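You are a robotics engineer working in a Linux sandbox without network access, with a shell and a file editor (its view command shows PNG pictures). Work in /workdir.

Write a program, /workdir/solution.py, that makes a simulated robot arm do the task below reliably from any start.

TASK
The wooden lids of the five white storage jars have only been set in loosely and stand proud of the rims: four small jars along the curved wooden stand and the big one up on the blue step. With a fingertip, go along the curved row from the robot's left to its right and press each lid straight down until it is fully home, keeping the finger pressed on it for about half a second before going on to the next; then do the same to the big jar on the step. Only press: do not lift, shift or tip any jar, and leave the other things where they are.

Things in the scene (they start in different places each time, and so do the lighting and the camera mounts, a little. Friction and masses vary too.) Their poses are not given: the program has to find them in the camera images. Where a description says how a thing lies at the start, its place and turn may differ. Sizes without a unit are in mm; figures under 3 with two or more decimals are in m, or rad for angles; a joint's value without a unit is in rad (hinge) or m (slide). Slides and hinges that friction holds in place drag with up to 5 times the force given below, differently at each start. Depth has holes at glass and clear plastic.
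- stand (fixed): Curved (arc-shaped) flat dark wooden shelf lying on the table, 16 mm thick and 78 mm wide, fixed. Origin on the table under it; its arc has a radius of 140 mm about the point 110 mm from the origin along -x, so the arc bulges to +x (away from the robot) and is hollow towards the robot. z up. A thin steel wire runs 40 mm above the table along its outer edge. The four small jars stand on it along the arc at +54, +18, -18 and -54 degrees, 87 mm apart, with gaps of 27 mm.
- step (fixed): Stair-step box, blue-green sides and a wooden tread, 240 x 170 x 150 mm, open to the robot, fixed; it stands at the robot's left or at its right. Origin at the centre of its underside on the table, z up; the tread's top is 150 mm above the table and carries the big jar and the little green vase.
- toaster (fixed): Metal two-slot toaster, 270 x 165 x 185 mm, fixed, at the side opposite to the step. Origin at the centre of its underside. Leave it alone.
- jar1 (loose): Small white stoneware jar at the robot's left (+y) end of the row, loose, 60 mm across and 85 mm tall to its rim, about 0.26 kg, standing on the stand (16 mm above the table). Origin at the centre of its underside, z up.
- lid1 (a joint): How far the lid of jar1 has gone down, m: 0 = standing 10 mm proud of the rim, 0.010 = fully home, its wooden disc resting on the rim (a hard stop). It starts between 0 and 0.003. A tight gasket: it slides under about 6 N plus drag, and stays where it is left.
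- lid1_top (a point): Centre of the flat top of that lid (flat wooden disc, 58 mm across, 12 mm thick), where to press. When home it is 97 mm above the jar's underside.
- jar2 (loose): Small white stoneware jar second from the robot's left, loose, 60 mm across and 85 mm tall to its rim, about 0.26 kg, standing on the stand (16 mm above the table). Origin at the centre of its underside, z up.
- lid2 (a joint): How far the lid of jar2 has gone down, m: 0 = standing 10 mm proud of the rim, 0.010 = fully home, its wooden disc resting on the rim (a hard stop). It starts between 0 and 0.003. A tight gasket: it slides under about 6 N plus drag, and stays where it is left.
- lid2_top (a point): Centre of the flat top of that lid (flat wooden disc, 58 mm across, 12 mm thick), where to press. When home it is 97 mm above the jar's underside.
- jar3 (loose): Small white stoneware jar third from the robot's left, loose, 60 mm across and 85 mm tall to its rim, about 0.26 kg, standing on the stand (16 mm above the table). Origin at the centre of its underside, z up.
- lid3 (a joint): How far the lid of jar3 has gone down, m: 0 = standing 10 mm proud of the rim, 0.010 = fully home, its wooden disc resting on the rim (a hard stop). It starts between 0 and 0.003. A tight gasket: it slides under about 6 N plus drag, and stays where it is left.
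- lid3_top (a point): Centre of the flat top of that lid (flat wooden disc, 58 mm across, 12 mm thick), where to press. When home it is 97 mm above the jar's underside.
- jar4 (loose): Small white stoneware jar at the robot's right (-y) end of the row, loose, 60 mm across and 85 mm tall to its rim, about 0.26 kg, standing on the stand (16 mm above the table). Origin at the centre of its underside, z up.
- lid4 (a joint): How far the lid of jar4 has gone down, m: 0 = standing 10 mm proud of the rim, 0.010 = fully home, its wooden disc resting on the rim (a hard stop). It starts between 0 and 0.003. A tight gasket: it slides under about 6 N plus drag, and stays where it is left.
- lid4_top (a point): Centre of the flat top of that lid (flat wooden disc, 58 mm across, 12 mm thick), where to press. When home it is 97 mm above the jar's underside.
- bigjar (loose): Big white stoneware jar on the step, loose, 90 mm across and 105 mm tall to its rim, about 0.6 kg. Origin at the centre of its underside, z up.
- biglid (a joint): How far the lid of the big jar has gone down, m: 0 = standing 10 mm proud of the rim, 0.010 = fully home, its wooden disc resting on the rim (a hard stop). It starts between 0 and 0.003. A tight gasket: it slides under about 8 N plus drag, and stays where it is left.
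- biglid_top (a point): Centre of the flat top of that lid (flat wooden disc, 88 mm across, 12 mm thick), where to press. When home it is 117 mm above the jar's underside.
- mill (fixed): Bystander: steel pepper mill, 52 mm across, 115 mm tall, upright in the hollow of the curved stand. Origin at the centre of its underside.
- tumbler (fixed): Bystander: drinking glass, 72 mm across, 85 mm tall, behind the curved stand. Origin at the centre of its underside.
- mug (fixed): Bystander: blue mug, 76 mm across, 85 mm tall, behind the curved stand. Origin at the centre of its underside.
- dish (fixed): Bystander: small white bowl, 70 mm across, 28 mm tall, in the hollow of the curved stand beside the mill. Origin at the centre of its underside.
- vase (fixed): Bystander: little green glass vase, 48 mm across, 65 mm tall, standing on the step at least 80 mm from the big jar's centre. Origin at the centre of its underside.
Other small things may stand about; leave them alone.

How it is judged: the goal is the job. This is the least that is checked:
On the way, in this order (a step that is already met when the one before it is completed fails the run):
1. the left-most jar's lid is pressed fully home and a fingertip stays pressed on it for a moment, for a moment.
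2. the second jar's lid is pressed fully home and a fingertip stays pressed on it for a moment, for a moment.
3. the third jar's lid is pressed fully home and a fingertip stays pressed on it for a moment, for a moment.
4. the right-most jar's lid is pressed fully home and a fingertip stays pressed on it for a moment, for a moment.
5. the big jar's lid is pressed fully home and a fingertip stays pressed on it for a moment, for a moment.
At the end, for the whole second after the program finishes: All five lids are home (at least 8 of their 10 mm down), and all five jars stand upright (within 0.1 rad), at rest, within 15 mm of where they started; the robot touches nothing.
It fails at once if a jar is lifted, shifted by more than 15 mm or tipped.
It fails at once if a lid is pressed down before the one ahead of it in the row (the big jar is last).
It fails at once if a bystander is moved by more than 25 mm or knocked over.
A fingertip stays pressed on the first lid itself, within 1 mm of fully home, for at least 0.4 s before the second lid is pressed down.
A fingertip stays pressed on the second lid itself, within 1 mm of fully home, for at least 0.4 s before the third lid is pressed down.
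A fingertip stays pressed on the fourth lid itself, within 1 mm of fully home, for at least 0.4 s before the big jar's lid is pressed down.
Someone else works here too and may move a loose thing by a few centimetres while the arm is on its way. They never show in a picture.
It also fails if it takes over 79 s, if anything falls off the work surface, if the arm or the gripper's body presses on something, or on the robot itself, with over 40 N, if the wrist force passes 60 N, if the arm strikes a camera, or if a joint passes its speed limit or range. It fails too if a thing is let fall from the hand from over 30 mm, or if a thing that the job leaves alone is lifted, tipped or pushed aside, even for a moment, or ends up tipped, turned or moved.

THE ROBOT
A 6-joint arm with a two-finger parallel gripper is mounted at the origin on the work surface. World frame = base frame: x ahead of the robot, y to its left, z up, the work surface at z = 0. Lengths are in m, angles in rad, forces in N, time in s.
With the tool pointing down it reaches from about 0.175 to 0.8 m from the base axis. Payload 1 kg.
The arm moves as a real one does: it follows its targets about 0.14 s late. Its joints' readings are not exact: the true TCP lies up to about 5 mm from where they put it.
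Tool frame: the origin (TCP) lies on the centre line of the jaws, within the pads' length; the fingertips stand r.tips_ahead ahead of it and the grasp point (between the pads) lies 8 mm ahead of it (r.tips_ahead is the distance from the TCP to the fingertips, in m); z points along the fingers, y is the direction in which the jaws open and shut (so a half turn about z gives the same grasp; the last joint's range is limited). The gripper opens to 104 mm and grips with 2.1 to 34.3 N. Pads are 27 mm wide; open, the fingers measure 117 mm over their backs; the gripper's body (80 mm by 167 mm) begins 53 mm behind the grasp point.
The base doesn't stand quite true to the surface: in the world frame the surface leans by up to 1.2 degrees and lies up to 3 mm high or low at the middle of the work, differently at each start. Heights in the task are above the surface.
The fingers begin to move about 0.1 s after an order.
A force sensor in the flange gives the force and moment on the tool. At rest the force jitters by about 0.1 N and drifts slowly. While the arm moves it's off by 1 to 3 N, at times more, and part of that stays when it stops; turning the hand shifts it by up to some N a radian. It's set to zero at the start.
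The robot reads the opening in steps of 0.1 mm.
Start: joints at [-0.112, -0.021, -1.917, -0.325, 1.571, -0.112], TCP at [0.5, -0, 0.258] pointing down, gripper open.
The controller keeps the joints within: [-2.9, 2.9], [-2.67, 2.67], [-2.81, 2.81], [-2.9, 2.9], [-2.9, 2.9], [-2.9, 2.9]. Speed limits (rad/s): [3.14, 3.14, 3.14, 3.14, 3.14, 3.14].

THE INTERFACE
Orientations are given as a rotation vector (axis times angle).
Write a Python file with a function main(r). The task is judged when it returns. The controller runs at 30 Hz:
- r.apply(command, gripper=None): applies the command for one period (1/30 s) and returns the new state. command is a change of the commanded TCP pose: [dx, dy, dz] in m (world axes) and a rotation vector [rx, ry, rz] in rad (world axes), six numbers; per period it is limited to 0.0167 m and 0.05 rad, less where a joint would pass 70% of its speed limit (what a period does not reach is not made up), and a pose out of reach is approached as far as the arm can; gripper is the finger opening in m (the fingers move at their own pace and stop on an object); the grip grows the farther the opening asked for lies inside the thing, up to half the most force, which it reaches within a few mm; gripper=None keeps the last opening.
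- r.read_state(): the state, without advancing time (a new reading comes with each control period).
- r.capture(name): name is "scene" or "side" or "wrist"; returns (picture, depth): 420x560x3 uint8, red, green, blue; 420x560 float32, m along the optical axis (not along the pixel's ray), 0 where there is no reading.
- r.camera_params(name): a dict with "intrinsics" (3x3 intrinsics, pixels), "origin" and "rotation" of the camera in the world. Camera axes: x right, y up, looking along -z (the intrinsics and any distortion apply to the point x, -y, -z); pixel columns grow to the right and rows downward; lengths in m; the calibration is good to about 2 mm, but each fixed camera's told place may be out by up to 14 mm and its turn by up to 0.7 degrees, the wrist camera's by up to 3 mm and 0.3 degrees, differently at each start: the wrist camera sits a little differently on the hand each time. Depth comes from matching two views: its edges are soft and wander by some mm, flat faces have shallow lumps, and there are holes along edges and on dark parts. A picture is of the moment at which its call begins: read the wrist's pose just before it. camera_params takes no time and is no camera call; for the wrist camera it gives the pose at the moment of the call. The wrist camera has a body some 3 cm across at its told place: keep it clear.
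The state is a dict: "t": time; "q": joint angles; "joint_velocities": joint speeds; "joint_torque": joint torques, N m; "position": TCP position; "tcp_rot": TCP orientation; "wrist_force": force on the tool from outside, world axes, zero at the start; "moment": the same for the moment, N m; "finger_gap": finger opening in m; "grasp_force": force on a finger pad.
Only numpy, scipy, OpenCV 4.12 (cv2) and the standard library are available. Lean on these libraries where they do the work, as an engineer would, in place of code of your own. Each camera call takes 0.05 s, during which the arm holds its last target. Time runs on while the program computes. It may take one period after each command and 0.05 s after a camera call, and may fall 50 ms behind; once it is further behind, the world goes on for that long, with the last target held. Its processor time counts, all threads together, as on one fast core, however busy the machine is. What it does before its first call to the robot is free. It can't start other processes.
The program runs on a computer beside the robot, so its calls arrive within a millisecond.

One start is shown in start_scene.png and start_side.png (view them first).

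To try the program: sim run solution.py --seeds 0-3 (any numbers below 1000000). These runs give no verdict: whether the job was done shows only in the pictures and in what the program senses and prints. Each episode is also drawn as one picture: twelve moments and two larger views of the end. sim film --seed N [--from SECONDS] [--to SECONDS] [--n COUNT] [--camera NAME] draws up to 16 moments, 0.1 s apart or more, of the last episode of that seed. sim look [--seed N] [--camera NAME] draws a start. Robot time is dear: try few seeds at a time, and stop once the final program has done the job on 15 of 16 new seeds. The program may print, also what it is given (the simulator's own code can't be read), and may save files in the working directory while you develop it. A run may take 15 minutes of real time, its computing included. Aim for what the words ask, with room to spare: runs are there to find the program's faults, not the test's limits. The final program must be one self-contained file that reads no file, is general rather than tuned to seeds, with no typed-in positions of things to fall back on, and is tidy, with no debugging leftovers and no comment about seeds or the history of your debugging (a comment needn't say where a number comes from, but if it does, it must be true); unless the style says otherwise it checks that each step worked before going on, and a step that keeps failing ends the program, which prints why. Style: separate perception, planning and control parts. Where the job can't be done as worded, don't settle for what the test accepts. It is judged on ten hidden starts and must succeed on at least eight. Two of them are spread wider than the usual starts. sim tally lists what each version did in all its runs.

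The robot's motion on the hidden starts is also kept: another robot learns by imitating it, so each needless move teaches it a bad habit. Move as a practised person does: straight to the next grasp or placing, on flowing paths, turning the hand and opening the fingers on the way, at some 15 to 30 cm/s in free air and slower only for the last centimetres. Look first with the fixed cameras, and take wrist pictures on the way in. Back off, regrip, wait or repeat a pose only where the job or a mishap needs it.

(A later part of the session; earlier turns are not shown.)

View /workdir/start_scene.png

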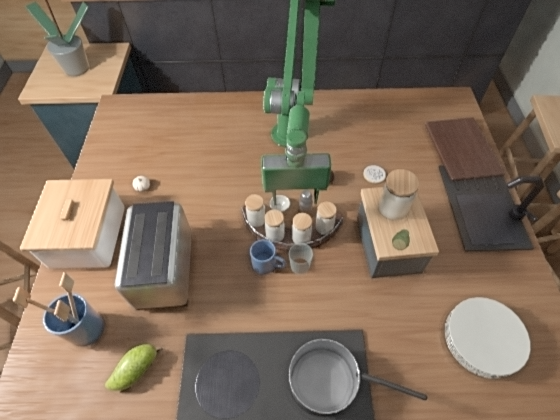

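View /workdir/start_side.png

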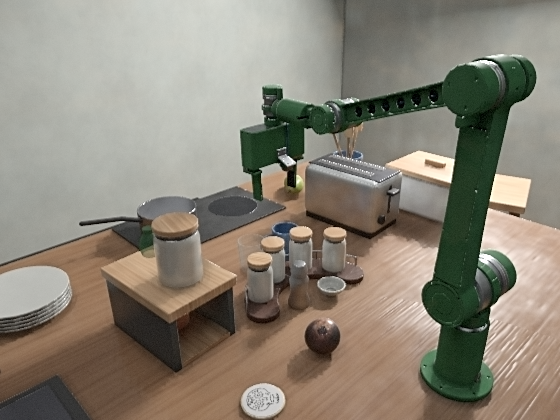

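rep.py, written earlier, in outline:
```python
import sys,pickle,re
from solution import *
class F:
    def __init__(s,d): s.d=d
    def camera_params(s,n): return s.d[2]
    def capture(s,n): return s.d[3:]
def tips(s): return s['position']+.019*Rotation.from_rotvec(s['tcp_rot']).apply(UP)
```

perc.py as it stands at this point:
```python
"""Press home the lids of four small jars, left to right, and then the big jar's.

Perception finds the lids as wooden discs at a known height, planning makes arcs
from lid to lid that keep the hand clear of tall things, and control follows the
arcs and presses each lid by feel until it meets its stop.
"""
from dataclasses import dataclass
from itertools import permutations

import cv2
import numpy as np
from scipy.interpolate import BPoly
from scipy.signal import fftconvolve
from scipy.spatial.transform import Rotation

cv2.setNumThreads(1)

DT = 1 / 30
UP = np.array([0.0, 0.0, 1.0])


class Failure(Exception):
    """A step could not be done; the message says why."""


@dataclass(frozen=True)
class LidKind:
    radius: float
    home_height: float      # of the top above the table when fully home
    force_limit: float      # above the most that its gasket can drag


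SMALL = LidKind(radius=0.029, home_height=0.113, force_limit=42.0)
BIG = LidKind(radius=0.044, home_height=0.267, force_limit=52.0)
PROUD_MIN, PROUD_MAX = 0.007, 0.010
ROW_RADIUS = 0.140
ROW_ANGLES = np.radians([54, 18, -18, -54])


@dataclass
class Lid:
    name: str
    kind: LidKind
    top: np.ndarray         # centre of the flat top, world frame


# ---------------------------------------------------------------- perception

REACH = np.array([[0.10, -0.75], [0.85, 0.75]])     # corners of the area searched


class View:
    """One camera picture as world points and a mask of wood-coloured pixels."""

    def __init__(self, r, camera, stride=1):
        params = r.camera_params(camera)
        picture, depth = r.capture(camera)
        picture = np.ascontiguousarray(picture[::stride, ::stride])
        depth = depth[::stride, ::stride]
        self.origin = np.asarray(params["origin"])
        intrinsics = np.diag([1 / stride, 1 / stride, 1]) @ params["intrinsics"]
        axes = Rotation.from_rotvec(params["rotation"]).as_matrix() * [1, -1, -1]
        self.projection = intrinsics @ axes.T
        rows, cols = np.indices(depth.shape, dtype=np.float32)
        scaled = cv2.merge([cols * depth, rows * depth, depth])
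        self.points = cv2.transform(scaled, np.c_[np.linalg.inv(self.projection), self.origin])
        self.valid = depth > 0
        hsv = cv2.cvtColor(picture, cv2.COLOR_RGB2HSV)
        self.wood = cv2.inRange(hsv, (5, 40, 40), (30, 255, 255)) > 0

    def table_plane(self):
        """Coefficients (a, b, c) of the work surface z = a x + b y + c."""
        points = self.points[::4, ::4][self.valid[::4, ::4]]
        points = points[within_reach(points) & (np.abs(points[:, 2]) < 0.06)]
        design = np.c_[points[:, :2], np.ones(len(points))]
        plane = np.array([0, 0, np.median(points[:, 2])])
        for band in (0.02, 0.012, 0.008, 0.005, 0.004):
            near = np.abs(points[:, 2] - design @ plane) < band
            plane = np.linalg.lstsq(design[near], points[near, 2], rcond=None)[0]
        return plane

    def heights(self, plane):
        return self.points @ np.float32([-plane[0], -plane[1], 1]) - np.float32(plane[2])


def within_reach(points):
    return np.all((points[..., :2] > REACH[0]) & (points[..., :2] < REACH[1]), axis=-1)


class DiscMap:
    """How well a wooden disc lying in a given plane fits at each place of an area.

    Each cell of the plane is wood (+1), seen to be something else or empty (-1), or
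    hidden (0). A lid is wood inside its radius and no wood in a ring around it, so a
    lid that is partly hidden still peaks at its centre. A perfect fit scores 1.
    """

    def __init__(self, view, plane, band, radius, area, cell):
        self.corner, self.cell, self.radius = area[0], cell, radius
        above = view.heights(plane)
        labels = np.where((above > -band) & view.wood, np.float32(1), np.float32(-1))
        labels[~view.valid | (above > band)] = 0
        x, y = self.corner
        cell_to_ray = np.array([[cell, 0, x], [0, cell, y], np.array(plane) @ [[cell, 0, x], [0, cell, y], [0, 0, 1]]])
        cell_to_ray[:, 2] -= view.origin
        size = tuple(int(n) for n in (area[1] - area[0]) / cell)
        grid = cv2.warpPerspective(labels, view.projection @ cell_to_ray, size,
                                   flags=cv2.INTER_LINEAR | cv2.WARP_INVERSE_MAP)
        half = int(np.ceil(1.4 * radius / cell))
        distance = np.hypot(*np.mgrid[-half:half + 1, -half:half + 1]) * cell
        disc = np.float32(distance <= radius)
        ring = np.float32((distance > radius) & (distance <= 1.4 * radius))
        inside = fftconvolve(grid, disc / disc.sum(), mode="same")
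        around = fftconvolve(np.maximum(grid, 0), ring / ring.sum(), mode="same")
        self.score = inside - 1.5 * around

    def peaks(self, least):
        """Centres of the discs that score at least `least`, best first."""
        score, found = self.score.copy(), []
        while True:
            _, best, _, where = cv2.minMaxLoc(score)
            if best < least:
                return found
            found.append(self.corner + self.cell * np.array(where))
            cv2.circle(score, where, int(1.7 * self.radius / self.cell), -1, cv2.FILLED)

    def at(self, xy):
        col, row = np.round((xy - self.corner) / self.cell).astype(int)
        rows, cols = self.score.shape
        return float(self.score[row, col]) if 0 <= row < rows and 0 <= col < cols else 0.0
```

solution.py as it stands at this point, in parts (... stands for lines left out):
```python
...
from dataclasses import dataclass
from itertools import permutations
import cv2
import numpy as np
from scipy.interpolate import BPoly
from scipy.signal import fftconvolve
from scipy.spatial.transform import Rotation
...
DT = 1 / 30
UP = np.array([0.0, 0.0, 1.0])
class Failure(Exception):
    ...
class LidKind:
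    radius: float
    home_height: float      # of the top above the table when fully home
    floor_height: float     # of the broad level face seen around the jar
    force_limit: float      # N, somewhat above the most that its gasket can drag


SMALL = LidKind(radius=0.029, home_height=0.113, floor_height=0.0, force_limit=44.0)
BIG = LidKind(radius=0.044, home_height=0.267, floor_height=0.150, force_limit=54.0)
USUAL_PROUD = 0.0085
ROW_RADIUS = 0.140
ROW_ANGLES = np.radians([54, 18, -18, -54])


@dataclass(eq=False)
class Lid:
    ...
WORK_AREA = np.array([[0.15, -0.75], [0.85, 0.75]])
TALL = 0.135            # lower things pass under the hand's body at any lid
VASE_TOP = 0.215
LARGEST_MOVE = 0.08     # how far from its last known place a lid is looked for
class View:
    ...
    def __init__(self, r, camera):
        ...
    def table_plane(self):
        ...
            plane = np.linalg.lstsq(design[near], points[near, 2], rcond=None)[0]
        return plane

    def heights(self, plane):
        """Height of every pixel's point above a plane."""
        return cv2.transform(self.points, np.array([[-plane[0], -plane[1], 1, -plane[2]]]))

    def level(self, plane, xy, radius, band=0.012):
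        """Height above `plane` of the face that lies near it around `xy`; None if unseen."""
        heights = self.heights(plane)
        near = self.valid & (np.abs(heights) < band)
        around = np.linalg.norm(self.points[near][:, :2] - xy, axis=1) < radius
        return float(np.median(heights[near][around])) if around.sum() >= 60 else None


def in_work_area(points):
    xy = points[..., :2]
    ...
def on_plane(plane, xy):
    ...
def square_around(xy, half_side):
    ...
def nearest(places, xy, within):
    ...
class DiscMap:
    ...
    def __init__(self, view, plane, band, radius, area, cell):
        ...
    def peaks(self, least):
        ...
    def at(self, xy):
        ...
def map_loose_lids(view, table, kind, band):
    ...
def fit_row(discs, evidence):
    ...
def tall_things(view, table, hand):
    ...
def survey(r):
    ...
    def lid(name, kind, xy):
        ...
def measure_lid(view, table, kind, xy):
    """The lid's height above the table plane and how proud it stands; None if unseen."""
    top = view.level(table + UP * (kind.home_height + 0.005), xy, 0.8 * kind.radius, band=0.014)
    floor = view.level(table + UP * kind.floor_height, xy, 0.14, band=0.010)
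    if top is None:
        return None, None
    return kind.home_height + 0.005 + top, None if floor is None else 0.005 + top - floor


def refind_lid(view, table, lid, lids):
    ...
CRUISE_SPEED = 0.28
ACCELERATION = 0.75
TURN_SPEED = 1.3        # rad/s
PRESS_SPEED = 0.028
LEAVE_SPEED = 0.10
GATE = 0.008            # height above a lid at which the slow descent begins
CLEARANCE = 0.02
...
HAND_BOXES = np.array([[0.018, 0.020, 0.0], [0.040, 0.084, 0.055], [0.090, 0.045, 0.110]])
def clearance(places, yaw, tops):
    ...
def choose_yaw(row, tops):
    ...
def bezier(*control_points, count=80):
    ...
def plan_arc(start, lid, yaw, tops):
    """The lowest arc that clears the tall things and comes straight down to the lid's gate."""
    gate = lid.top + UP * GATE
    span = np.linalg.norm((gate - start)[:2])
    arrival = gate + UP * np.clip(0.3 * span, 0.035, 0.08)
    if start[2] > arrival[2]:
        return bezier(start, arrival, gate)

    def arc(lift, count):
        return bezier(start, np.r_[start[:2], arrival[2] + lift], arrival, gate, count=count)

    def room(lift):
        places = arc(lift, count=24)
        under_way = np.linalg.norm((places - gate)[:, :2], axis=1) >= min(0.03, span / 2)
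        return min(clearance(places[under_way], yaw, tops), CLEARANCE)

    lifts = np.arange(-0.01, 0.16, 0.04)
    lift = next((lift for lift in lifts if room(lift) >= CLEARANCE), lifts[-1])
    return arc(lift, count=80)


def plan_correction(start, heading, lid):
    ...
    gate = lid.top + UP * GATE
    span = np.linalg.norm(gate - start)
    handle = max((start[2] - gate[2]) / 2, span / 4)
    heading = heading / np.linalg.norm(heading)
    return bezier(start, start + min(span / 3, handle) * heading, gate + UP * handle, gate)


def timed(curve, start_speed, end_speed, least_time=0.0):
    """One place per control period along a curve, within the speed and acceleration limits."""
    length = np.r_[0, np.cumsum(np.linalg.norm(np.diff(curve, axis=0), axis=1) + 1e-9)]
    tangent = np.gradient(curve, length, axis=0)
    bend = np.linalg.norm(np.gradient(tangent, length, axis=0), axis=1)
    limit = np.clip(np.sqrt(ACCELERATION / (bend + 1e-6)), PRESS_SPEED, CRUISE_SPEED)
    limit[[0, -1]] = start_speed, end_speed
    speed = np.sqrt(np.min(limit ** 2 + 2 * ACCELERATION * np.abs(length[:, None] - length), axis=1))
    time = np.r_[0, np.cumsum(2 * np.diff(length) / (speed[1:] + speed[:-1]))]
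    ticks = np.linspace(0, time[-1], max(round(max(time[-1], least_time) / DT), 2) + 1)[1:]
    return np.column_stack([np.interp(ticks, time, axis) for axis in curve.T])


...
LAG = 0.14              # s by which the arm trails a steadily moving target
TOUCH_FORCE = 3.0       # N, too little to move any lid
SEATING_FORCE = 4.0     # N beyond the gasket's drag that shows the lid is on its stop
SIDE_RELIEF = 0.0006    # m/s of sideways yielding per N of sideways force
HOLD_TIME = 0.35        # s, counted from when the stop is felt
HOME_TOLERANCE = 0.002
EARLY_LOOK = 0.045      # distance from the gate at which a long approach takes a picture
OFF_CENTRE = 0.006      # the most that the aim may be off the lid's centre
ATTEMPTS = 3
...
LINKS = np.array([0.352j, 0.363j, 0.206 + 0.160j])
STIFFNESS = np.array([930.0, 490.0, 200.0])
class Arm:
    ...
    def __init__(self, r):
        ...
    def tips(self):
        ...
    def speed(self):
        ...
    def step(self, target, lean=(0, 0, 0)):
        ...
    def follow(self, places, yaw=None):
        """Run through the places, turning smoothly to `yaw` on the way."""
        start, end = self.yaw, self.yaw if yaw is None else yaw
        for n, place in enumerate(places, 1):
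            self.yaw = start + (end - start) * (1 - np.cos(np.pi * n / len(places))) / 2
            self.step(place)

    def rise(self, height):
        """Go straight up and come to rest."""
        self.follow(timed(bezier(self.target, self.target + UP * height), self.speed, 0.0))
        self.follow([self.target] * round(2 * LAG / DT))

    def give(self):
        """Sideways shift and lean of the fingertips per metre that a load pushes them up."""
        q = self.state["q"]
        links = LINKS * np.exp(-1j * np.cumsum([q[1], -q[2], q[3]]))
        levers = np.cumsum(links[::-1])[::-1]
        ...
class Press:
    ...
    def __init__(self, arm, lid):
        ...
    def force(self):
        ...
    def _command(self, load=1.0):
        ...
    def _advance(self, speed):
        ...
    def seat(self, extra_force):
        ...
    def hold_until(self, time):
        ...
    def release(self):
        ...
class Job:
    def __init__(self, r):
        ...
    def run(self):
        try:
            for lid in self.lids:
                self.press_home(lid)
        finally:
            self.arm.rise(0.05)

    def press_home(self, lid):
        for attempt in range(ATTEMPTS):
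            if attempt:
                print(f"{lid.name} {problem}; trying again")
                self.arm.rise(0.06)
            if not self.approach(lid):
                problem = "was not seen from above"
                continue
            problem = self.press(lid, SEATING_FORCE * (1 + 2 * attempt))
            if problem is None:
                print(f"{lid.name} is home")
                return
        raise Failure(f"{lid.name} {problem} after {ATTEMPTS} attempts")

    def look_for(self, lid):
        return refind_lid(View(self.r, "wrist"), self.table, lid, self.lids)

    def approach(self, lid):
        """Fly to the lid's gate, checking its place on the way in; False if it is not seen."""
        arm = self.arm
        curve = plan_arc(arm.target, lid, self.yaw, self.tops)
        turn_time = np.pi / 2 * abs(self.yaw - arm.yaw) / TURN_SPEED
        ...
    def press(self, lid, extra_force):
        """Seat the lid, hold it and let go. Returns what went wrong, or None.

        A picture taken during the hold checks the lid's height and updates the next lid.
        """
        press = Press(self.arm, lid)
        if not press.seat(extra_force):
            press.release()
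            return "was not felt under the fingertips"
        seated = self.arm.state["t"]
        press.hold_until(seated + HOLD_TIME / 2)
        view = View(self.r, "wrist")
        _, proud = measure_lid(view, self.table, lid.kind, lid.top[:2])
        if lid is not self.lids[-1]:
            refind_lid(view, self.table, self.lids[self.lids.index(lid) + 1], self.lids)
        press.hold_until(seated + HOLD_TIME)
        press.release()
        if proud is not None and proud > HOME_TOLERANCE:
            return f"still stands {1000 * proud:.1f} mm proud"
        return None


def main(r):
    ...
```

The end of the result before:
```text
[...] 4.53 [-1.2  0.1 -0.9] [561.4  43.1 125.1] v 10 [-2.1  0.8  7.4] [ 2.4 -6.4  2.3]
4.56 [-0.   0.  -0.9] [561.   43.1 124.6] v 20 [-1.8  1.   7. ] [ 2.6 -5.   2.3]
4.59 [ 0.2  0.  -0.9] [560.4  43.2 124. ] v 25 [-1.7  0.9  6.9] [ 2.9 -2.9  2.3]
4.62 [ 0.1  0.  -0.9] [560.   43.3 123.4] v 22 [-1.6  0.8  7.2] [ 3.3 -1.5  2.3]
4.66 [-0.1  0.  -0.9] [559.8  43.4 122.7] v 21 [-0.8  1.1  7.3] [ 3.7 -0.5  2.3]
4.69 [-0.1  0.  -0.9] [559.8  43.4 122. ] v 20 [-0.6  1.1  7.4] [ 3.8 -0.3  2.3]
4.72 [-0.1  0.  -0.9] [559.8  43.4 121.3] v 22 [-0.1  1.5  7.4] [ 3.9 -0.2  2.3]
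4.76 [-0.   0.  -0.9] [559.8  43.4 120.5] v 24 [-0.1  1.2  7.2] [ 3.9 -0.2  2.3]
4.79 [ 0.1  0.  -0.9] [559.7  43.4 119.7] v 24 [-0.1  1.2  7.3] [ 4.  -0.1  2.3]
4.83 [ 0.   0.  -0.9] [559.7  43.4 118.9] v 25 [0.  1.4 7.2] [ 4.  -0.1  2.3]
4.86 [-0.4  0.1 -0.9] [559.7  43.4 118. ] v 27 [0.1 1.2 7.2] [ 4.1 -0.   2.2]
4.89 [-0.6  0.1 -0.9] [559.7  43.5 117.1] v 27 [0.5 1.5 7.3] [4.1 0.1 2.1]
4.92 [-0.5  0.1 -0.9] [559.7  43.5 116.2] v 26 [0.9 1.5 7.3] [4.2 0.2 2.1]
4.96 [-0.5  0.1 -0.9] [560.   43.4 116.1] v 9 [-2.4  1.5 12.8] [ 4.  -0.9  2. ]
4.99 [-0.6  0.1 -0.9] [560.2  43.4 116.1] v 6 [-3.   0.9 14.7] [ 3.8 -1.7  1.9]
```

```bash
cd /workdir; cat dev.py - > devA.py <<'E'
_ap=Job.approach
_off={'lid 1':(0.03,0.03),'lid 2':(-.04,0),'lid 3':(0.04,0.0),'lid 4':(0.035,-.03),'the big lid':(0.04,-0.03)}
def _ap2(s,lid):
    lid.top=lid.top+np.r_[_off.pop(lid.name,(0,0)),0];return _ap(s,lid)
Job.approach=_ap2
E
cat dev.py - > devB.py <<'E'
SEATING_FORCE=40
choose_yaw=lambda *a: np.radians(-75)
E
sim run devA.py --seeds 5 | python3 rep.py; sim run devB.py --seeds 6 | python3 rep.py
```

```text
seed 5: ran (11.88 s)
  peaks (forces smoothed over 0.04 s; joint_speed as a share of its limit): {'wrist_N': 21.02, 'joint_speed': 0.18}
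    lid 3 was not seen from above; trying again
    lid 3 was not seen from above; trying again
    Stopped: lid 3 was not seen from above after 3 attempts
    LOG logs/1799217920084601736.pkl
    t0 0.13 yaw 0 minclear 70 looks 1:39 1:2 2:6 2:42 2:1 3:3 3:x0 3:x0 3:x0
    lid 1       r0.48 off [ 4.3 -2.7  1. ] proud 6.6 travel 7.5 after -0.4 drag 13 peak 21 lat 4.5 drift 1.7 tilt 0.009 home 0.78s press 1.9s
    lid 2       r0.53 off [ 2.9 -2.2  0.9] proud 8.2 travel 9.1 after -0.4 drag 12 peak 21 lat 5.7 drift 1.7 tilt 0.009 home 0.78s press 2.0s
1 run
seed 6: ran (25.95 s)
  peaks (forces smoothed over 0.04 s; joint_speed as a share of its limit): {'wrist_N': 54.88, 'joint_speed': 0.44}
    LOG logs/1799218000506220651.pkl
    t0 0.13 yaw -75 minclear 32 looks 1:7 1:2 2:5 2:1 3:2 3:1 4:1 4:1 big:x0 big:x0 big:10 big:1
    lid 1       r0.62 off [ 1.2 -2.3 -1.7] proud 7.3 travel 7.9 after 0.1 drag 13 peak 44 lat 7.3 drift 1.3 tilt 0.019 home 1.95s press 3.2s
    lid 2       r0.63 off [ 2.3  0.1 -1.6] proud 9.6 travel 10.4 after 0.0 drag 12 peak 44 lat 7.7 drift 1.2 tilt 0.016 home 2.02s press 3.4s
    lid 3       r0.61 off [ 2.9  0.7 -1.7] proud 9.1 travel 9.9 after -0.1 drag 12 peak 45 lat 8.2 drift 1.6 tilt 0.021 home 1.95s press 3.3s
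    lid 4       r0.55 off [ 3.3 -0.5 -1.6] proud 7.6 travel 8.2 after 0.1 drag 13 peak 45 lat 8.0 drift 1.4 tilt 0.016 home 1.75s press 3.0s
    the big lid r0.67 off [ 3.7 -1.6 -1.8] proud 10.0 travel 10.6 after 0.2 drag 13 peak 55 lat 6.2 drift 0.7 tilt 0.010 home 2.95s press 4.6s
1 run
```

```bash
cd /workdir; python3 - <<'E'
import pickle,cv2,numpy as np
L=pickle.load(open('logs/1799217920084601736.pkl','rb'))
P=[p[3] for p in L['pics'] if p[0]=='wrist'][1:10]
cv2.imwrite('pics/e.png',cv2.resize(np.vstack([np.hstack(P[i:i+3]) for i in(0,3,6)])[...,::-1],None,fx=.7,fy=.7))
E
```

View /workdir/pics/e.png

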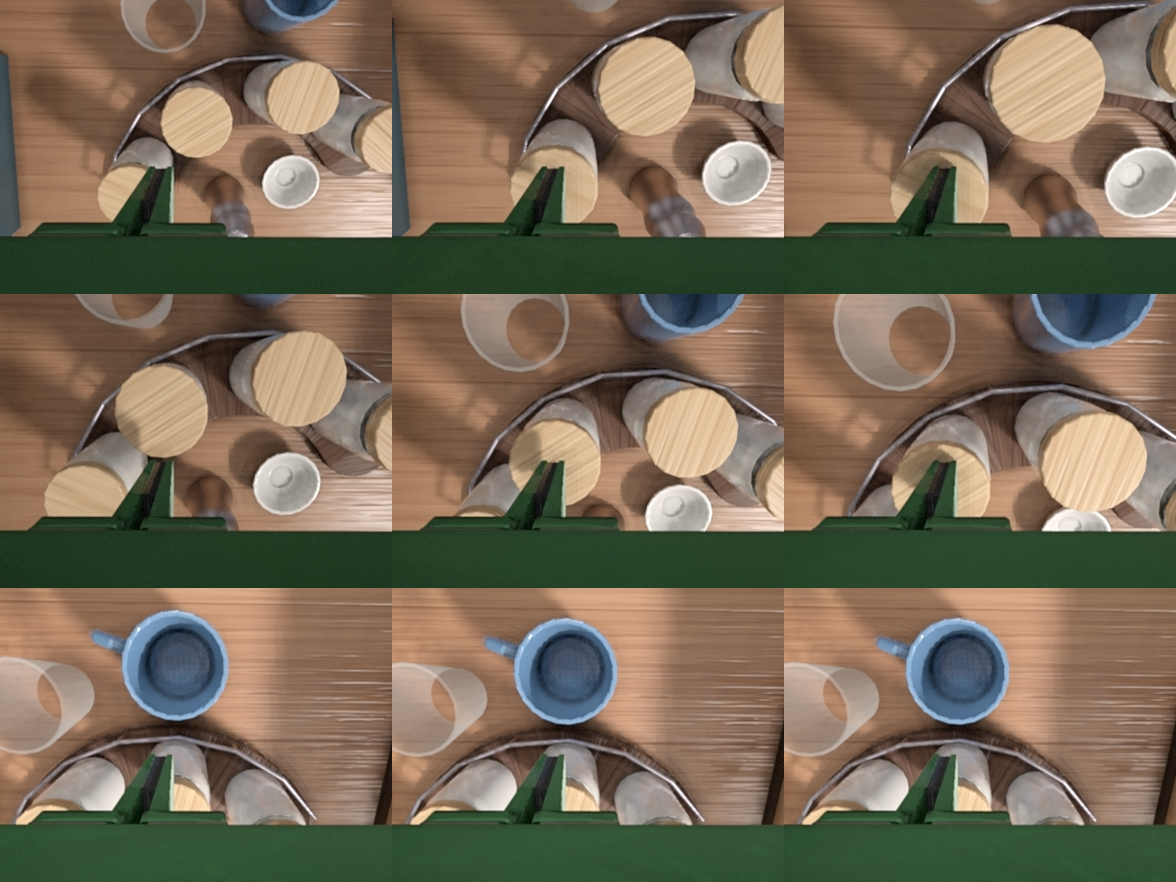

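```bash
cd /workdir; python3 - <<'E'
s=open('solution.py').read()
def rp(a,b):
    global s
    assert s.count(a)==1,a
    s=s.replace(a,b)
rp("force_limit=54.0","force_limit=52.0")
rp('''def timed(curve''','''def plan_rise(start):
    return bezier(start, start + UP * 0.05)


def plan_step_back(start, yaw, tops):
    """Up and, if there is room, backward, so that the camera sees what the hand was hiding."""
    back = Rotation.from_rotvec(UP * yaw).apply([-0.045, 0, 0])
    curve = bezier(start, start + UP * 0.05, start + UP * 0.06 + back)
    if clearance(curve[-1], yaw, tops) >= CLEARANCE:
        return curve
    return bezier(start, start + UP * 0.12)


def timed(curve''')
rp('''    def rise(self, height):
        """Go straight up and come to rest."""
        self.follow(timed(bezier(self.target, self.target + UP * height), self.speed, 0.0))
        self.follow([self.target] * round(2 * LAG / DT))
''','''    def withdraw(self, curve):
        """Follow a curve and come to rest at its end."""
        self.follow(timed(curve, min(self.speed, LEAVE_SPEED), 0.0))
        self.follow([self.target] * round(LAG / DT))
''')
rp("self.arm.rise(0.05)","self.arm.withdraw(plan_rise(self.arm.target))")
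a=s.index("    def press_home(");b=s.index("    def look_for(")
s=s[:a]+'''    def press_home(self, lid):
        for attempt in range(1, ATTEMPTS + 1):
            if self.approach(lid):
                problem = self.press(lid, SEATING_FORCE * attempt ** 2)
            else:
                problem = "was not seen under the hand"
            if problem is None:
                print(f"{lid.name} is home")
                return
            if attempt == ATTEMPTS:
                raise Failure(f"{lid.name} {problem} after {ATTEMPTS} attempts")
            print(f"{lid.name} {problem}; looking again")
            self.arm.withdraw(plan_step_back(self.arm.target, self.arm.yaw, self.tops))
            self.look_for(lid)

'''+s[b:]
open('solution.py','w').write(s)
E
cat solution.py dev_tail.py > dev.py; cat dev.py - > devA.py <<'E'
_ap=Job.approach
_off={'lid 1':(0.04,-0.02),'lid 2':(-.01,0.03),'lid 3':(0.04,0.0),'lid 4':(0.035,-.03),'the big lid':(0.05,-0.03)}
def _ap2(s,lid):
    lid.top=lid.top+np.r_[_off.pop(lid.name,(0,0)),0];return _ap(s,lid)
Job.approach=_ap2
E
sim run devA.py --seeds 5 | python3 rep.py;  sim run dev.py --seeds 7-12 | python3 rep.py
```

```text
seed 5: ran (21.35 s)
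  peaks (forces smoothed over 0.04 s; joint_speed as a share of its limit): {'wrist_N': 35.65, 'joint_speed': 0.24}
    lid 3 was not seen under the hand; looking again
    lid 4 was not seen under the hand; looking again
    LOG logs/1799218103171293269.pkl
    t0 0.13 yaw 0 minclear 29 looks 1:46 1:4 2:7 2:33 2:1 3:3 3:x0 3:39 3:1 4:x0 4:x0 4:45 4:1 big:x0 big:58 big:4
    lid 1       r0.48 off [ 5.9 -4.   0.9] proud 6.7 travel 7.5 after -0.4 drag 12 peak 21 lat 4.4 drift 1.3 tilt 0.009 home 0.75s press 1.9s
    lid 2       r0.53 off [ 2.8 -0.6  1. ] proud 8.2 travel 9.1 after -0.3 drag 12 peak 20 lat 4.5 drift 2.0 tilt 0.013 home 0.75s press 2.0s
    lid 3       r0.54 off [ 2.2 -2.5  0.9] proud 6.4 travel 7.6 after -0.6 drag 8 peak 31 lat 5.8 drift 1.7 tilt 0.006 home 1.25s press 2.2s
    lid 4       r0.51 off [ 2.1 -3.   0.7] proud 8.0 travel 8.8 after -0.1 drag 13 peak 36 lat 6.8 drift 2.1 tilt 0.005 home 1.22s press 2.4s
    the big lid r0.62 off [ 5.8 -4.9  0.9] proud 9.1 travel 9.7 after -0.1 drag 12 peak 20 lat 5.5 drift 0.5 tilt 0.004 home 0.85s press 2.2s
1 run
seed 7: ran (16.06 s, 0.12 s of it while the program computed)
  peaks (forces smoothed over 0.04 s; joint_speed as a share of its limit): {'wrist_N': 21.88, 'joint_speed': 0.26}
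    LOG logs/1799218159902553010.pkl
    t0 0.20 yaw 0 minclear 30 looks 1:3 1:1 2:1 2:2 3:2 3:3 4:x0 4:2 big:x0 big:5 big:1
    lid 1       r0.57 off [ 3.3 -2.2  0.4] proud 9.3 travel 9.2 after 0.6 drag 14 peak 23 lat 5.0 drift 1.2 tilt 0.016 home 0.82s press 2.0s
    lid 2       r0.59 off [2.9 1.4 0.4] proud 9.5 travel 9.2 after 0.6 drag 9 peak 20 lat 4.4 drift 1.6 tilt 0.024 home 0.72s press 1.9s
    lid 3       r0.56 off [5.3 1.6 0.5] proud 9.8 travel 9.9 after 0.4 drag 12 peak 20 lat 4.5 drift 1.1 tilt 0.032 home 0.75s press 2.0s
    lid 4       r0.50 off [4.6 0.6 0.2] proud 8.1 travel 7.9 after 0.7 drag 13 peak 20 lat 5.4 drift 1.6 tilt 0.021 home 0.75s press 2.0s
    the big lid r0.60 off [ 2.6 -0.   0.2] proud 9.7 travel 9.2 after 0.8 drag 9 peak 19 lat 6.0 drift 0.8 tilt 0.011 home 0.78s press 2.0s
seed 8: ran (16.93 s)
  peaks (forces smoothed over 0.04 s; joint_speed as a share of its limit): {'wrist_N': 23.26, 'joint_speed': 0.21}
    LOG logs/1799218170583878422.pkl
    t0 0.13 yaw 0 minclear 65 looks 1:2 1:1 2:1 2:2 3:2 3:2 4:1 4:3 big:x0 big:3 big:2
    lid 1       r0.50 off [ 2.2 -0.4  0.2] proud 8.1 travel 8.2 after 0.3 drag 11 peak 22 lat 5.4 drift 1.4 tilt 0.014 home 0.72s press 1.8s
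    lid 2       r0.56 off [0.9 1.2 0.2] proud 9.5 travel 9.7 after 0.3 drag 13 peak 23 lat 5.7 drift 1.4 tilt 0.015 home 0.82s press 2.1s
    lid 3       r0.58 off [1.5 1.7 0.2] proud 8.1 travel 8.5 after 0.0 drag 13 peak 22 lat 5.7 drift 1.3 tilt 0.027 home 0.85s press 2.1s
    lid 4       r0.57 off [1.1 3.3 0.2] proud 9.9 travel 10.0 after 0.2 drag 12 peak 23 lat 6.0 drift 1.8 tilt 0.030 home 0.85s press 2.1s
    the big lid r0.54 off [ 2.8 -1.8  0. ] proud 8.6 travel 8.4 after 0.4 drag 13 peak 19 lat 4.1 drift 0.6 tilt 0.007 home 0.82s press 2.1s
seed 9: ran (16.83 s)
  peaks (forces smoothed over 0.04 s; joint_speed as a share of its limit): {'wrist_N': 22.14, 'joint_speed': 0.25}
    LOG logs/1799218168806025453.pkl
    t0 0.13 yaw 0 minclear 45 looks 1:2 1:1 2:3 2:1 3:3 3:2 4:x0 4:4 big:x0 big:10 big:2
    lid 1       r0.48 off [ 2.2 -0.6  0.5] proud 8.5 travel 8.4 after 0.6 drag 13 peak 22 lat 5.6 drift 1.6 tilt 0.004 home 0.75s press 1.9s
    lid 2       r0.51 off [1.  2.2 0.3] proud 8.1 travel 7.8 after 0.6 drag 13 peak 23 lat 4.7 drift 2.0 tilt 0.010 home 0.75s press 1.9s
    lid 3       r0.50 off [2.2 3.4 0.5] proud 9.6 travel 9.8 after 0.3 drag 12 peak 21 lat 4.8 drift 1.3 tilt 0.019 home 0.75s press 1.9s
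    lid 4       r0.45 off [4.2 3.4 0.4] proud 8.3 travel 8.1 after 0.5 drag 12 peak 22 lat 5.4 drift 2.1 tilt 0.014 home 0.75s press 1.8s
    the big lid r0.69 off [ 2.1 -0.3  0.2] proud 10.0 travel 10.1 after 0.7 drag 12 peak 20 lat 5.6 drift 0.9 tilt 0.006 home 0.82s press 2.2s
seed 10: ran (16.27 s)
  peaks (forces smoothed over 0.04 s; joint_speed as a share of its limit): {'wrist_N': 22.58, 'joint_speed': 0.33}
    LOG logs/1799218162501110250.pkl
    t0 0.13 yaw -15 minclear 19 looks 1:2 1:1 2:3 2:2 3:2 3:1 4:x0 4:1 big:x0 big:8 big:2
    lid 1       r0.56 off [ 3.  -2.4  1.5] proud 7.3 travel 7.8 after -0.1 drag 8 peak 20 lat 6.3 drift 1.3 tilt 0.024 home 0.68s press 1.7s
    lid 2       r0.59 off [1.4 1.1 1.7] proud 7.2 travel 7.9 after -0.1 drag 12 peak 22 lat 6.1 drift 1.4 tilt 0.021 home 0.72s press 1.9s
    lid 3       r0.57 off [3.  1.2 1.5] proud 7.1 travel 7.8 after -0.4 drag 13 peak 22 lat 5.7 drift 1.8 tilt 0.026 home 0.75s press 1.9s
    lid 4       r0.52 off [2.7 1.3 1.6] proud 8.3 travel 8.9 after -0.2 drag 13 peak 23 lat 5.0 drift 2.1 tilt 0.020 home 0.78s press 1.9s
    the big lid r0.51 off [ 4.4 -1.   1.4] proud 8.1 travel 8.1 after 0.4 drag 13 peak 20 lat 4.5 drift 0.6 tilt 0.009 home 0.78s press 2.0s
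seed 11: ran (17.17 s)
  peaks (forces smoothed over 0.04 s; joint_speed as a share of its limit): {'wrist_N': 22.76, 'joint_speed': 0.25}
    LOG logs/1799218237939690470.pkl
    t0 0.13 yaw 0 minclear inf looks 1:1 1:1 2:1 2:2 3:x0 3:0 4:x0 4:2 big:x0 big:6 big:2
    lid 1       r0.64 off [3.  0.2 1.4] proud 9.7 travel 10.3 after 0.0 drag 13 peak 22 lat 4.9 drift 1.2 tilt 0.019 home 0.82s press 2.1s
    lid 2       r0.63 off [2.4 2.5 1.3] proud 7.3 travel 7.8 after -0.0 drag 12 peak 23 lat 5.2 drift 1.6 tilt 0.022 home 0.82s press 2.1s
    lid 3       r0.58 off [2.9 1.4 1.4] proud 7.8 travel 8.6 after -0.1 drag 13 peak 23 lat 4.3 drift 1.5 tilt 0.022 home 0.78s press 2.1s
    lid 4       r0.50 off [4.5 0.1 1.2] proud 9.0 travel 9.3 after 0.1 drag 8 peak 20 lat 4.5 drift 1.2 tilt 0.022 home 0.68s press 1.8s
    the big lid r0.46 off [ 4.2 -1.7  1.2] proud 8.9 travel 9.4 after -0.2 drag 12 peak 23 lat 5.8 drift 1.1 tilt 0.006 home 0.85s press 2.1s
seed 12: ran (16.47 s)
  peaks (forces smoothed over 0.04 s; joint_speed as a share of its limit): {'wrist_N': 20.55, 'joint_speed': 0.25}
    LOG logs/1799218230619334441.pkl
    t0 0.13 yaw 0 minclear 57 looks 1:4 1:1 2:6 2:3 3:3 3:3 4:x0 4:0 big:x0 big:3 big:1
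    lid 1       r0.61 off [ 2.2 -0.6 -1.6] proud 7.0 travel 7.5 after 0.1 drag 13 peak 21 lat 4.1 drift 1.4 tilt 0.012 home 0.82s press 2.0s
    lid 2       r0.61 off [ 0.4  3.6 -1.5] proud 7.0 travel 7.6 after 0.1 drag 13 peak 20 lat 4.1 drift 1.1 tilt 0.028 home 0.78s press 2.0s
    lid 3       r0.57 off [ 1.9  4.8 -1.5] proud 8.1 travel 8.9 after -0.1 drag 12 peak 20 lat 4.0 drift 1.4 tilt 0.042 home 0.75s press 2.0s
    lid 4       r0.50 off [ 1.4  1.6 -1.5] proud 7.4 travel 7.9 after 0.1 drag 12 peak 21 lat 4.6 drift 1.6 tilt 0.028 home 0.75s press 2.0s
    the big lid r0.51 off [ 2.4  2.4 -1.8] proud 8.0 travel 8.1 after 0.2 drag 12 peak 18 lat 4.9 drift 0.7 tilt 0.010 home 0.78s press 2.1s
6 run
```

```bash
cd /workdir; cat > t6.py <<'E'
from rep import *
import glob
for fn in sorted(glob.glob('logs/*'))[-12:]:
    L=pickle.load(open(fn,'rb'));S=[s for _,s in L['steps']];T=np.array([tips(s) for s in S]);M=[m for m in L['marks'] if m[0]=='seat'];out=[]
    for m in M:
        kind=BIG if m[6] else SMALL;c=[]
        for k in(m[7]-1,m[7]):
            v=View(F(L['pics'][k]),'wrist');h=v.heights(L['table'])
            good=cv2.erode(np.uint8(v.wood&(abs(h-kind.home_height-.004)<.012)|~v.valid),np.ones((9,9)))>0
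            s=good&v.valid&(np.linalg.norm(v.points[...,:2]-m[4][:2],axis=-1)<.9*kind.radius)
            c.append(np.linalg.lstsq(np.c_[v.points[s][:,:2]-m[4][:2],np.ones(s.sum())],h[s],rcond=None)[0][:2])
        out.append('%.3f/%.3f'%(np.hypot(*c[0]),np.hypot(*c[1])))
    if len(M)==5:
        P=T[M[3][3]:M[4][2]];top=M[4][4];d=(P[0]-top)*[1,1,0];span=np.linalg.norm(d);a=np.linspace(0,6.28,40);res=[]
        for sh in(0,.03,.05):
            ring=top+d/span*sh+.045*np.c_[np.cos(a),np.sin(a),0*a];res.append(round(1e3*clearance(P[P[:,2]<top[2]+.01],L['yaw'],ring)))
        print(out,'span %.2f'%span,res,'apex %.0f'%(1e3*(P[:,2].max()-top[2])))
E
python3 t6.py
```

View /workdir/pics/film_7_0.png

```bash
cd /workdir; ls pics
```

```text
Traceback (most recent call last):
  File "/workdir/t6.py", line 16, in <module>
    ring=top+d/span*sh+.045*np.c_[np.cos(a),np.sin(a),0*a];res.append(round(1e3*clearance(P[P[:,2]<top[2]+.01],L['yaw'],ring)))
                                                                      ~~~~~^^^^^^^^^^^^^^^^^^^^^^^^^^^^^^^^^^^^^^^^^^^^^^^^^^^
OverflowError: cannot convert float infinity to integer
```

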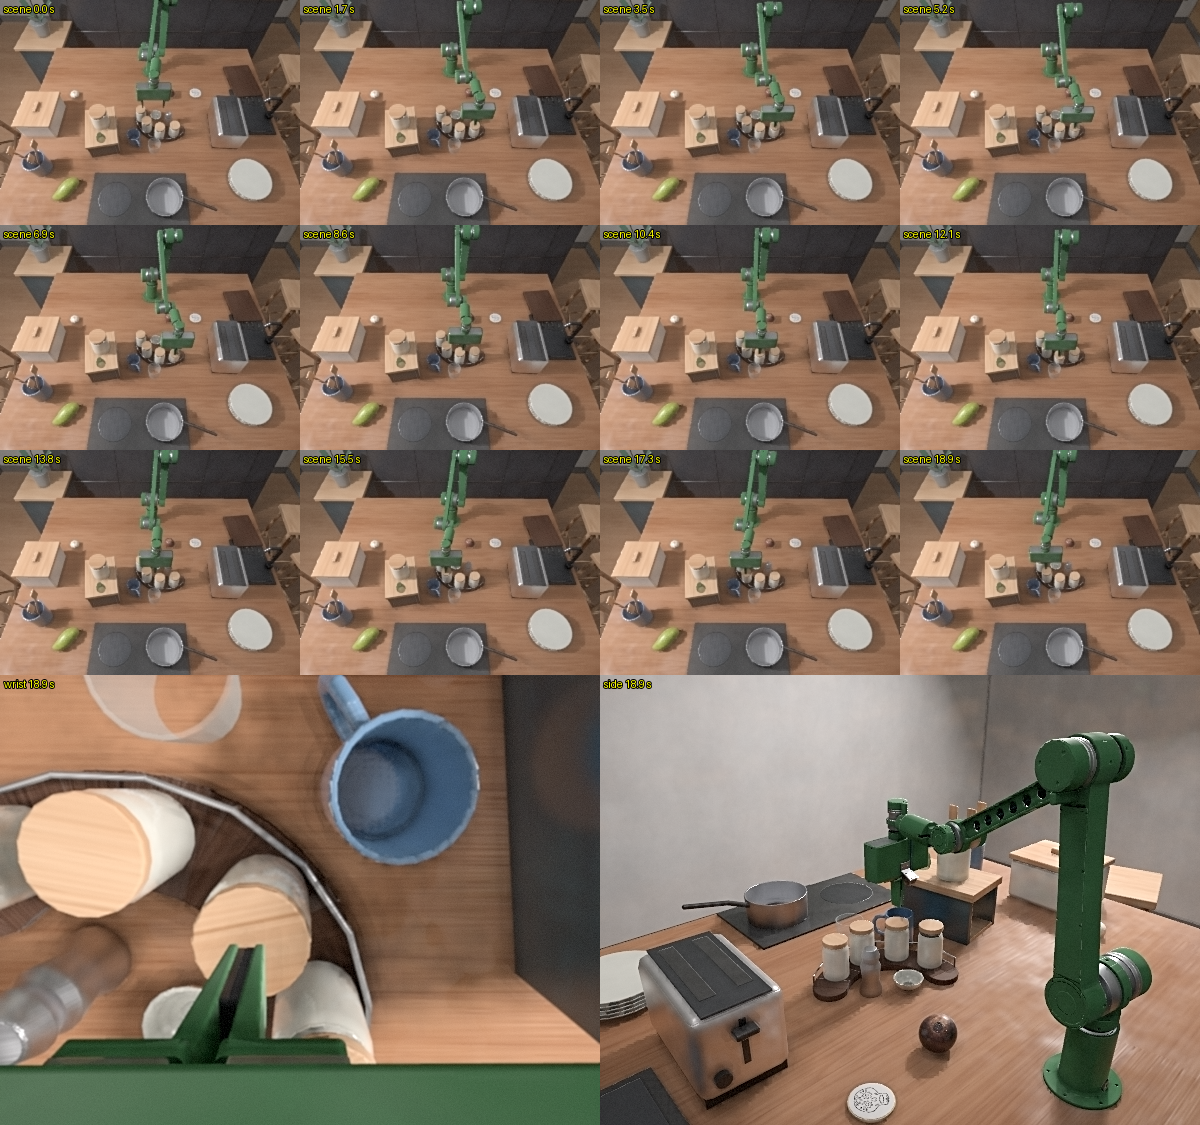

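```text
a0.png
a1.png
d.png
e.png
film_13_0.png
film_13_2.png
film_13_3.png
film_13_4.png
film_14_5.png
film_15_6.png
film_16_5.png
film_22_10.png
film_22_11.png
film_22_12.png
film_22_7.png
film_22_8.png
film_22_9.png
film_7_0.png
film_9_0.png
film_9_1.png
```

```bash
cd /workdir; sed -i 's/res.append(round(1e3\*clearance(P\[P\[:,2\]<top\[2\]+.01\],L\[.yaw.\],ring)))/res.append(round(1e3*min(1,clearance(P[(P[:,2]<top[2]+.01)\&(np.linalg.norm((P-top)[:,:2],axis=1)>.03)],L["yaw"],ring))))/' t6.py; python3 t6.py
```

View /workdir/pics/film_22_10.png

```text
['0.003/0.003', '0.005/0.004', '0.001/0.004', '0.005/0.004', '0.003/0.004'] span 0.28 [1000, 80, 65] apex 53
['0.007/0.014', '0.004/0.006', '0.002/0.012', '0.007/0.009', '0.004/0.005'] span 0.21 [47, 21, 4] apex 41
['0.002/0.006', '0.002/0.009', '0.000/0.010', '0.005/0.014', '0.004/0.005'] span 0.18 [28, 3, 0] apex 38
['0.011/0.003', '0.002/0.001', '0.003/0.003', '0.002/0.006', '0.005/0.005'] span 0.45 [1000, 1000, 1000] apex 52
['0.007/0.003', '0.006/0.002', '0.003/0.006', '0.006/0.009', '0.006/0.006'] span 0.51 [1000, 1000, 1000] apex 50
['0.001/0.014', '0.004/0.011', '0.003/0.010', '0.005/0.009', '0.004/0.005'] span 0.20 [41, 14, 0] apex 40
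['0.005/0.001', '0.004/0.005', '0.001/0.002', '0.002/0.002', '0.006/0.005'] span 0.31 [109, 87, 74] apex 53
['0.005/0.002', '0.001/0.001', '0.003/0.003', '0.002/0.005', '0.006/0.006'] span 0.56 [1000, 1000, 1000] apex 49
['0.004/0.003', '0.004/0.003', '0.003/0.002', '0.005/0.004', '0.006/0.005'] span 0.50 [1000, 1000, 1000] apex 49
['0.005/0.006', '0.002/0.007', '0.002/0.008', '0.005/0.012', '0.005/0.005'] span 0.24 [64, 41, 24] apex 44
['0.001/0.007', '0.002/0.007', '0.002/0.009', '0.005/0.013', '0.007/0.006'] span 0.46 [1000, 1000, 1000] apex 49
```

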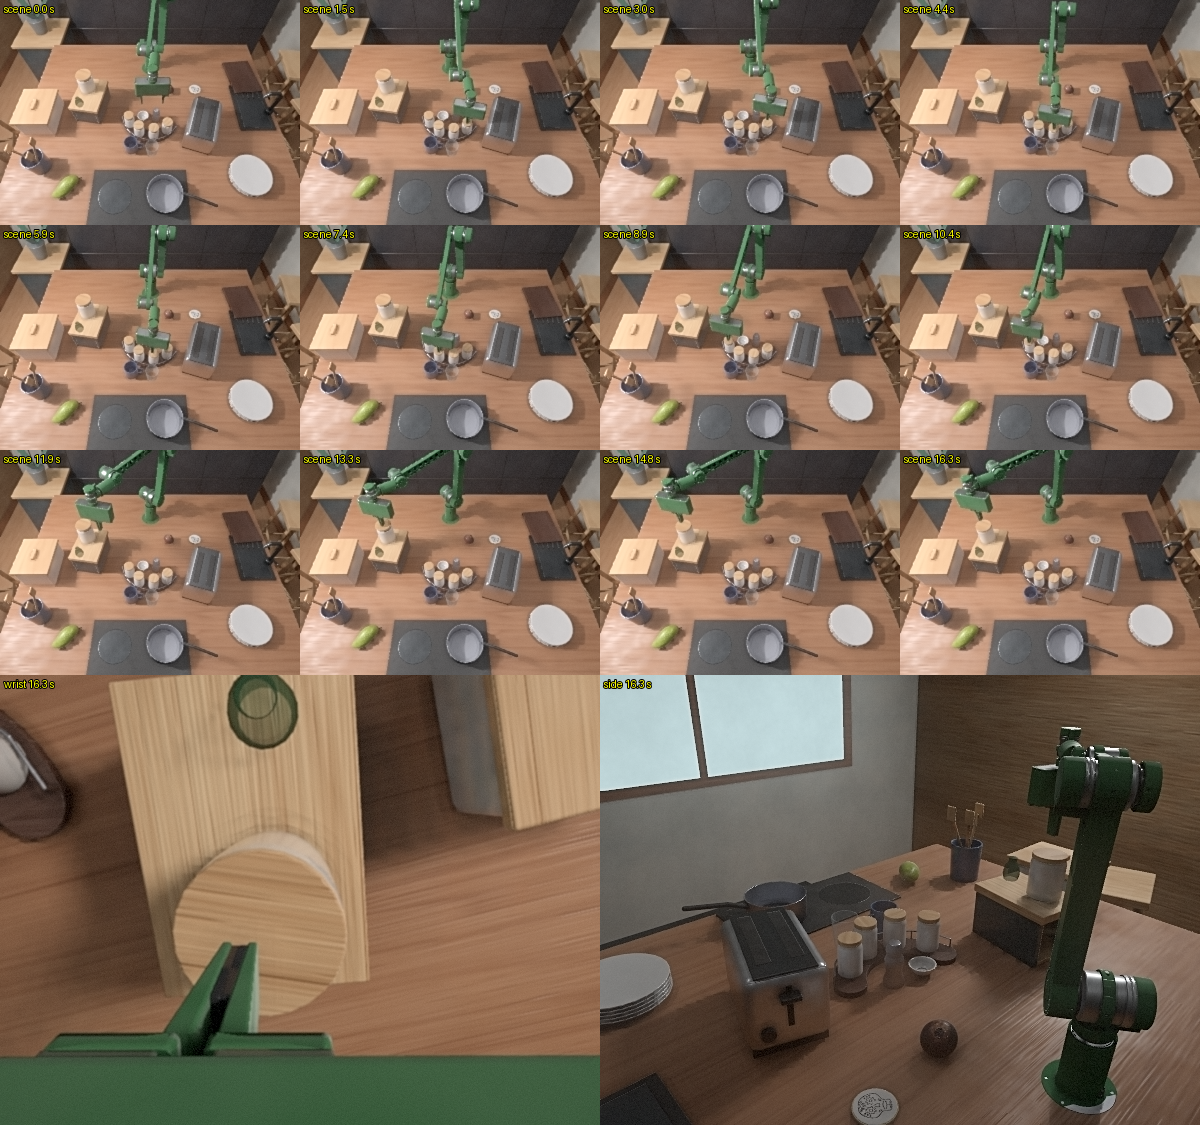

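```bash
cd /workdir; python3 - <<'E'
s=open('solution.py').read()
def rp(a,b):
    global s
    assert s.count(a)==1,a
    s=s.replace(a,b)
rp('''    def arc(lift, count):
        return bezier(start, np.r_[start[:2], arrival[2] + lift], arrival, gate, count=count)
''','''    # A lid high and close by is climbed to nearly upright, in case its jar is moved closer.
    corners = 2 if gate[2] - start[2] > 0.55 * span else 1

    def arc(lift, count):
        corner = np.r_[start[:2], arrival[2] + lift]
        return bezier(start, *[corner] * corners, arrival, gate, count=count)
''')
rp("        return min(clearance(places[under_way], yaw, tops), CLEARANCE)\n","        return clearance(places[under_way], yaw, tops)\n")
rp("    lift = next((lift for lift in lifts if room(lift) >= CLEARANCE), lifts[-1])\n","    enough = min(CLEARANCE, 0.9 * clearance(start, yaw, tops))\n    lift = next((lift for lift in lifts if room(lift) >= enough), lifts[-1])\n")
rp('''        for attempt in range(1, ATTEMPTS + 1):
            if self.approach(lid):
                problem = self.press(lid, SEATING_FORCE * attempt ** 2)
''','''        extra_force = SEATING_FORCE
        for attempt in range(1, ATTEMPTS + 1):
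            if self.approach(lid):
                problem = self.press(lid, extra_force)
                extra_force *= 3
''')
rp('''    def look_for(self, lid):
        return refind_lid(View(self.r, "wrist"), self.table, lid, self.lids)
''','''    def look_for(self, lid, view=None):
        expected = lid.top
        seen = refind_lid(view or View(self.r, "wrist"), self.table, lid, self.lids)
        moved = np.linalg.norm(lid.top - expected)
        if moved > 0.015:
            print(f"{lid.name} is {1000 * moved:.0f} mm from where it was expected")
        return seen
''')
rp("refind_lid(view, self.table, self.lids[self.lids.index(lid) + 1], self.lids)","self.look_for(self.lids[self.lids.index(lid) + 1], view)")
rp('''            if problem is None:
                print(f"{lid.name} is home")
                return
''','''            if problem is None:
                return
''')
rp('''proud"
        return None
''','''proud"
        seen = "height not seen" if proud is None else f"seen {1000 * proud:+.1f} mm from home"
        print(f"{lid.name} is home: held at {force:.0f} N, {seen}")
        return None
''')
rp('''HOLD_TIME)
        press.release()''','''HOLD_TIME)
        force = press.force[2]
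        press.release()''')
rp('''    top = view.level(table + UP * (kind.home_height + 0.005), xy, 0.8 * kind.radius, band=0.014)
    floor = view.level(table + UP * kind.floor_height, xy, 0.14, band=0.010)
    if top is None:
        return None, None
    return kind.home_height + 0.005 + top, None if floor is None else 0.005 + top - floor
''','''    top = view.level(table, kind.home_height + 0.005, 0.014, xy, 0.8 * kind.radius)
    floor = view.level(table, kind.floor_height, 0.010, xy, 0.14)
    if top is None or floor is None:
        return top, None
    return top, (top - kind.home_height) - (floor - kind.floor_height)
''')
rp('''how proud it stands; None if unseen."""''','''how proud it stands; each None if unseen."""''')
rp('''    def level(self, plane, xy, radius, band=0.012):
        """Height above `plane` of the face that lies near it around `xy`; None if unseen."""
        heights = self.heights(plane)
        near = self.valid & (np.abs(heights) < band)
''','''    def level(self, plane, expected, band, xy, radius):
        """Height above `plane` of a face expected at some height around `xy`; None if unseen."""
        heights = self.heights(plane)
        near = self.valid & (np.abs(heights - expected) < band)
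''')
rp("    def look_for(self, lid, view=None):\n","    def look_for(self, lid, view=None):\n        \"\"\"Update the lid's place from a wrist picture; False if it is not seen.\"\"\"\n")
open('solution.py','w').write(s)
E
cat solution.py dev_tail.py > dev.py
cat > t7.py <<'E'
from solution import *
import pickle,glob
class F:
    def __init__(s,d): s.d=d
    def camera_params(s,n): return s.d[n][0]
    def capture(s,n): return s.d[n][1:]
    def read_state(s): return s.d['s']
for f in sorted(glob.glob('data/g*')):
    d=pickle.load(open(f,'rb'));_,ref,_=survey(F(d));out=[]
    for k in range(5):
        e=dict(d)
        for n in('scene','wrist'):
            v=View(F(d),n);hide=(np.linalg.norm(v.points[...,:2]-ref[k].top[:2],axis=-1)<(.05 if k<4 else .08))&(v.points[...,2]>.06)
            hide=cv2.resize(np.uint8(hide),(560,420),interpolation=0)>0;e[n]=(d[n][0],d[n][1],np.where(hide,0,d[n][2]).astype('f4'))
        _,l,_=survey(F(e));out.append(round(1e3*max(np.linalg.norm(a.top-b.top) for a,b in zip(l,ref))))
    print('worst error with one lid hidden (mm)',out)
E
python3 t7.py; rm logs/*; sim run dev.py --seeds 2,7 | python3 rep.py; python3 t6.py
```

```text
worst error with one lid hidden (mm) [3, 3, 3, 2, 36]
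worst error with one lid hidden (mm) [87, 2, 2, 2, 37]
worst error with one lid hidden (mm) [2, 3, 2, 5, 26]
worst error with one lid hidden (mm) [6, 2, 5, 2, 30]
worst error with one lid hidden (mm) [4, 4, 8, 5, 28]
worst error with one lid hidden (mm) [3, 2, 2, 4, 25]
seed 2: ran (16.1 s)
  peaks (forces smoothed over 0.04 s; joint_speed as a share of its limit): {'wrist_N': 26.15, 'joint_speed': 0.26}
    LOG logs/1799218437798082080.pkl
    t0 0.13 yaw 0 minclear 30 looks 1:4 1:2 2:3 2:2 3:2 3:2 4:x0 4:2 big:x0 big:4 big:1
    lid 1       r0.53 off [ 3.7 -2.2  0.4] proud 7.0 travel 7.9 after -0.3 drag 12 peak 24 lat 5.9 drift 1.0 tilt 0.017 home 0.78s press 2.0s
    lid 2       r0.56 off [1.7 1.8 0.5] proud 8.4 travel 9.2 after -0.3 drag 12 peak 23 lat 5.3 drift 1.5 tilt 0.020 home 0.82s press 2.1s
    lid 3       r0.55 off [2.2 2.5 0.4] proud 6.4 travel 7.4 after -0.6 drag 12 peak 22 lat 5.5 drift 1.6 tilt 0.030 home 0.78s press 1.9s
    lid 4       r0.50 off [1.7 1.6 0.5] proud 7.6 travel 8.6 after -0.4 drag 13 peak 26 lat 5.7 drift 1.6 tilt 0.029 home 0.78s press 2.1s
    the big lid r0.59 off [2.5 0.8 0.2] proud 7.5 travel 8.0 after -0.1 drag 9 peak 19 lat 5.9 drift 0.9 tilt 0.009 home 0.75s press 1.9s
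seed 7: ran (16.23 s)
  peaks (forces smoothed over 0.04 s; joint_speed as a share of its limit): {'wrist_N': 21.86, 'joint_speed': 0.26}
    LOG logs/1799218435589055165.pkl
    t0 0.13 yaw 0 minclear 33 looks 1:3 1:1 2:1 2:2 3:3 3:2 4:x0 4:2 big:x0 big:5 big:1
    lid 1       r0.57 off [ 3.3 -2.2  0.4] proud 9.3 travel 9.2 after 0.6 drag 13 peak 22 lat 5.1 drift 1.2 tilt 0.006 home 0.78s press 2.0s
    lid 2       r0.59 off [2.9 1.4 0.4] proud 9.4 travel 9.3 after 0.6 drag 9 peak 21 lat 4.9 drift 1.6 tilt 0.029 home 0.75s press 1.9s
    lid 3       r0.56 off [3.5 1.6 0.5] proud 9.8 travel 10.0 after 0.4 drag 12 peak 21 lat 4.5 drift 1.4 tilt 0.023 home 0.78s press 2.1s
    lid 4       r0.50 off [4.6 0.6 0.3] proud 8.1 travel 7.9 after 0.6 drag 13 peak 20 lat 4.6 drift 1.6 tilt 0.019 home 0.75s press 1.9s
    the big lid r0.60 off [ 2.6 -0.   0.2] proud 9.7 travel 9.1 after 0.8 drag 8 peak 18 lat 6.5 drift 1.0 tilt 0.012 home 0.75s press 2.0s
2 run
['0.001/0.008', '0.004/0.008', '0.004/0.010', '0.004/0.005', '0.005/0.005'] span 0.20 [64, 34, 14] apex 50
['0.001/0.009', '0.003/0.007', '0.003/0.008', '0.005/0.013', '0.004/0.004'] span 0.18 [49, 19, 0] apex 47
```

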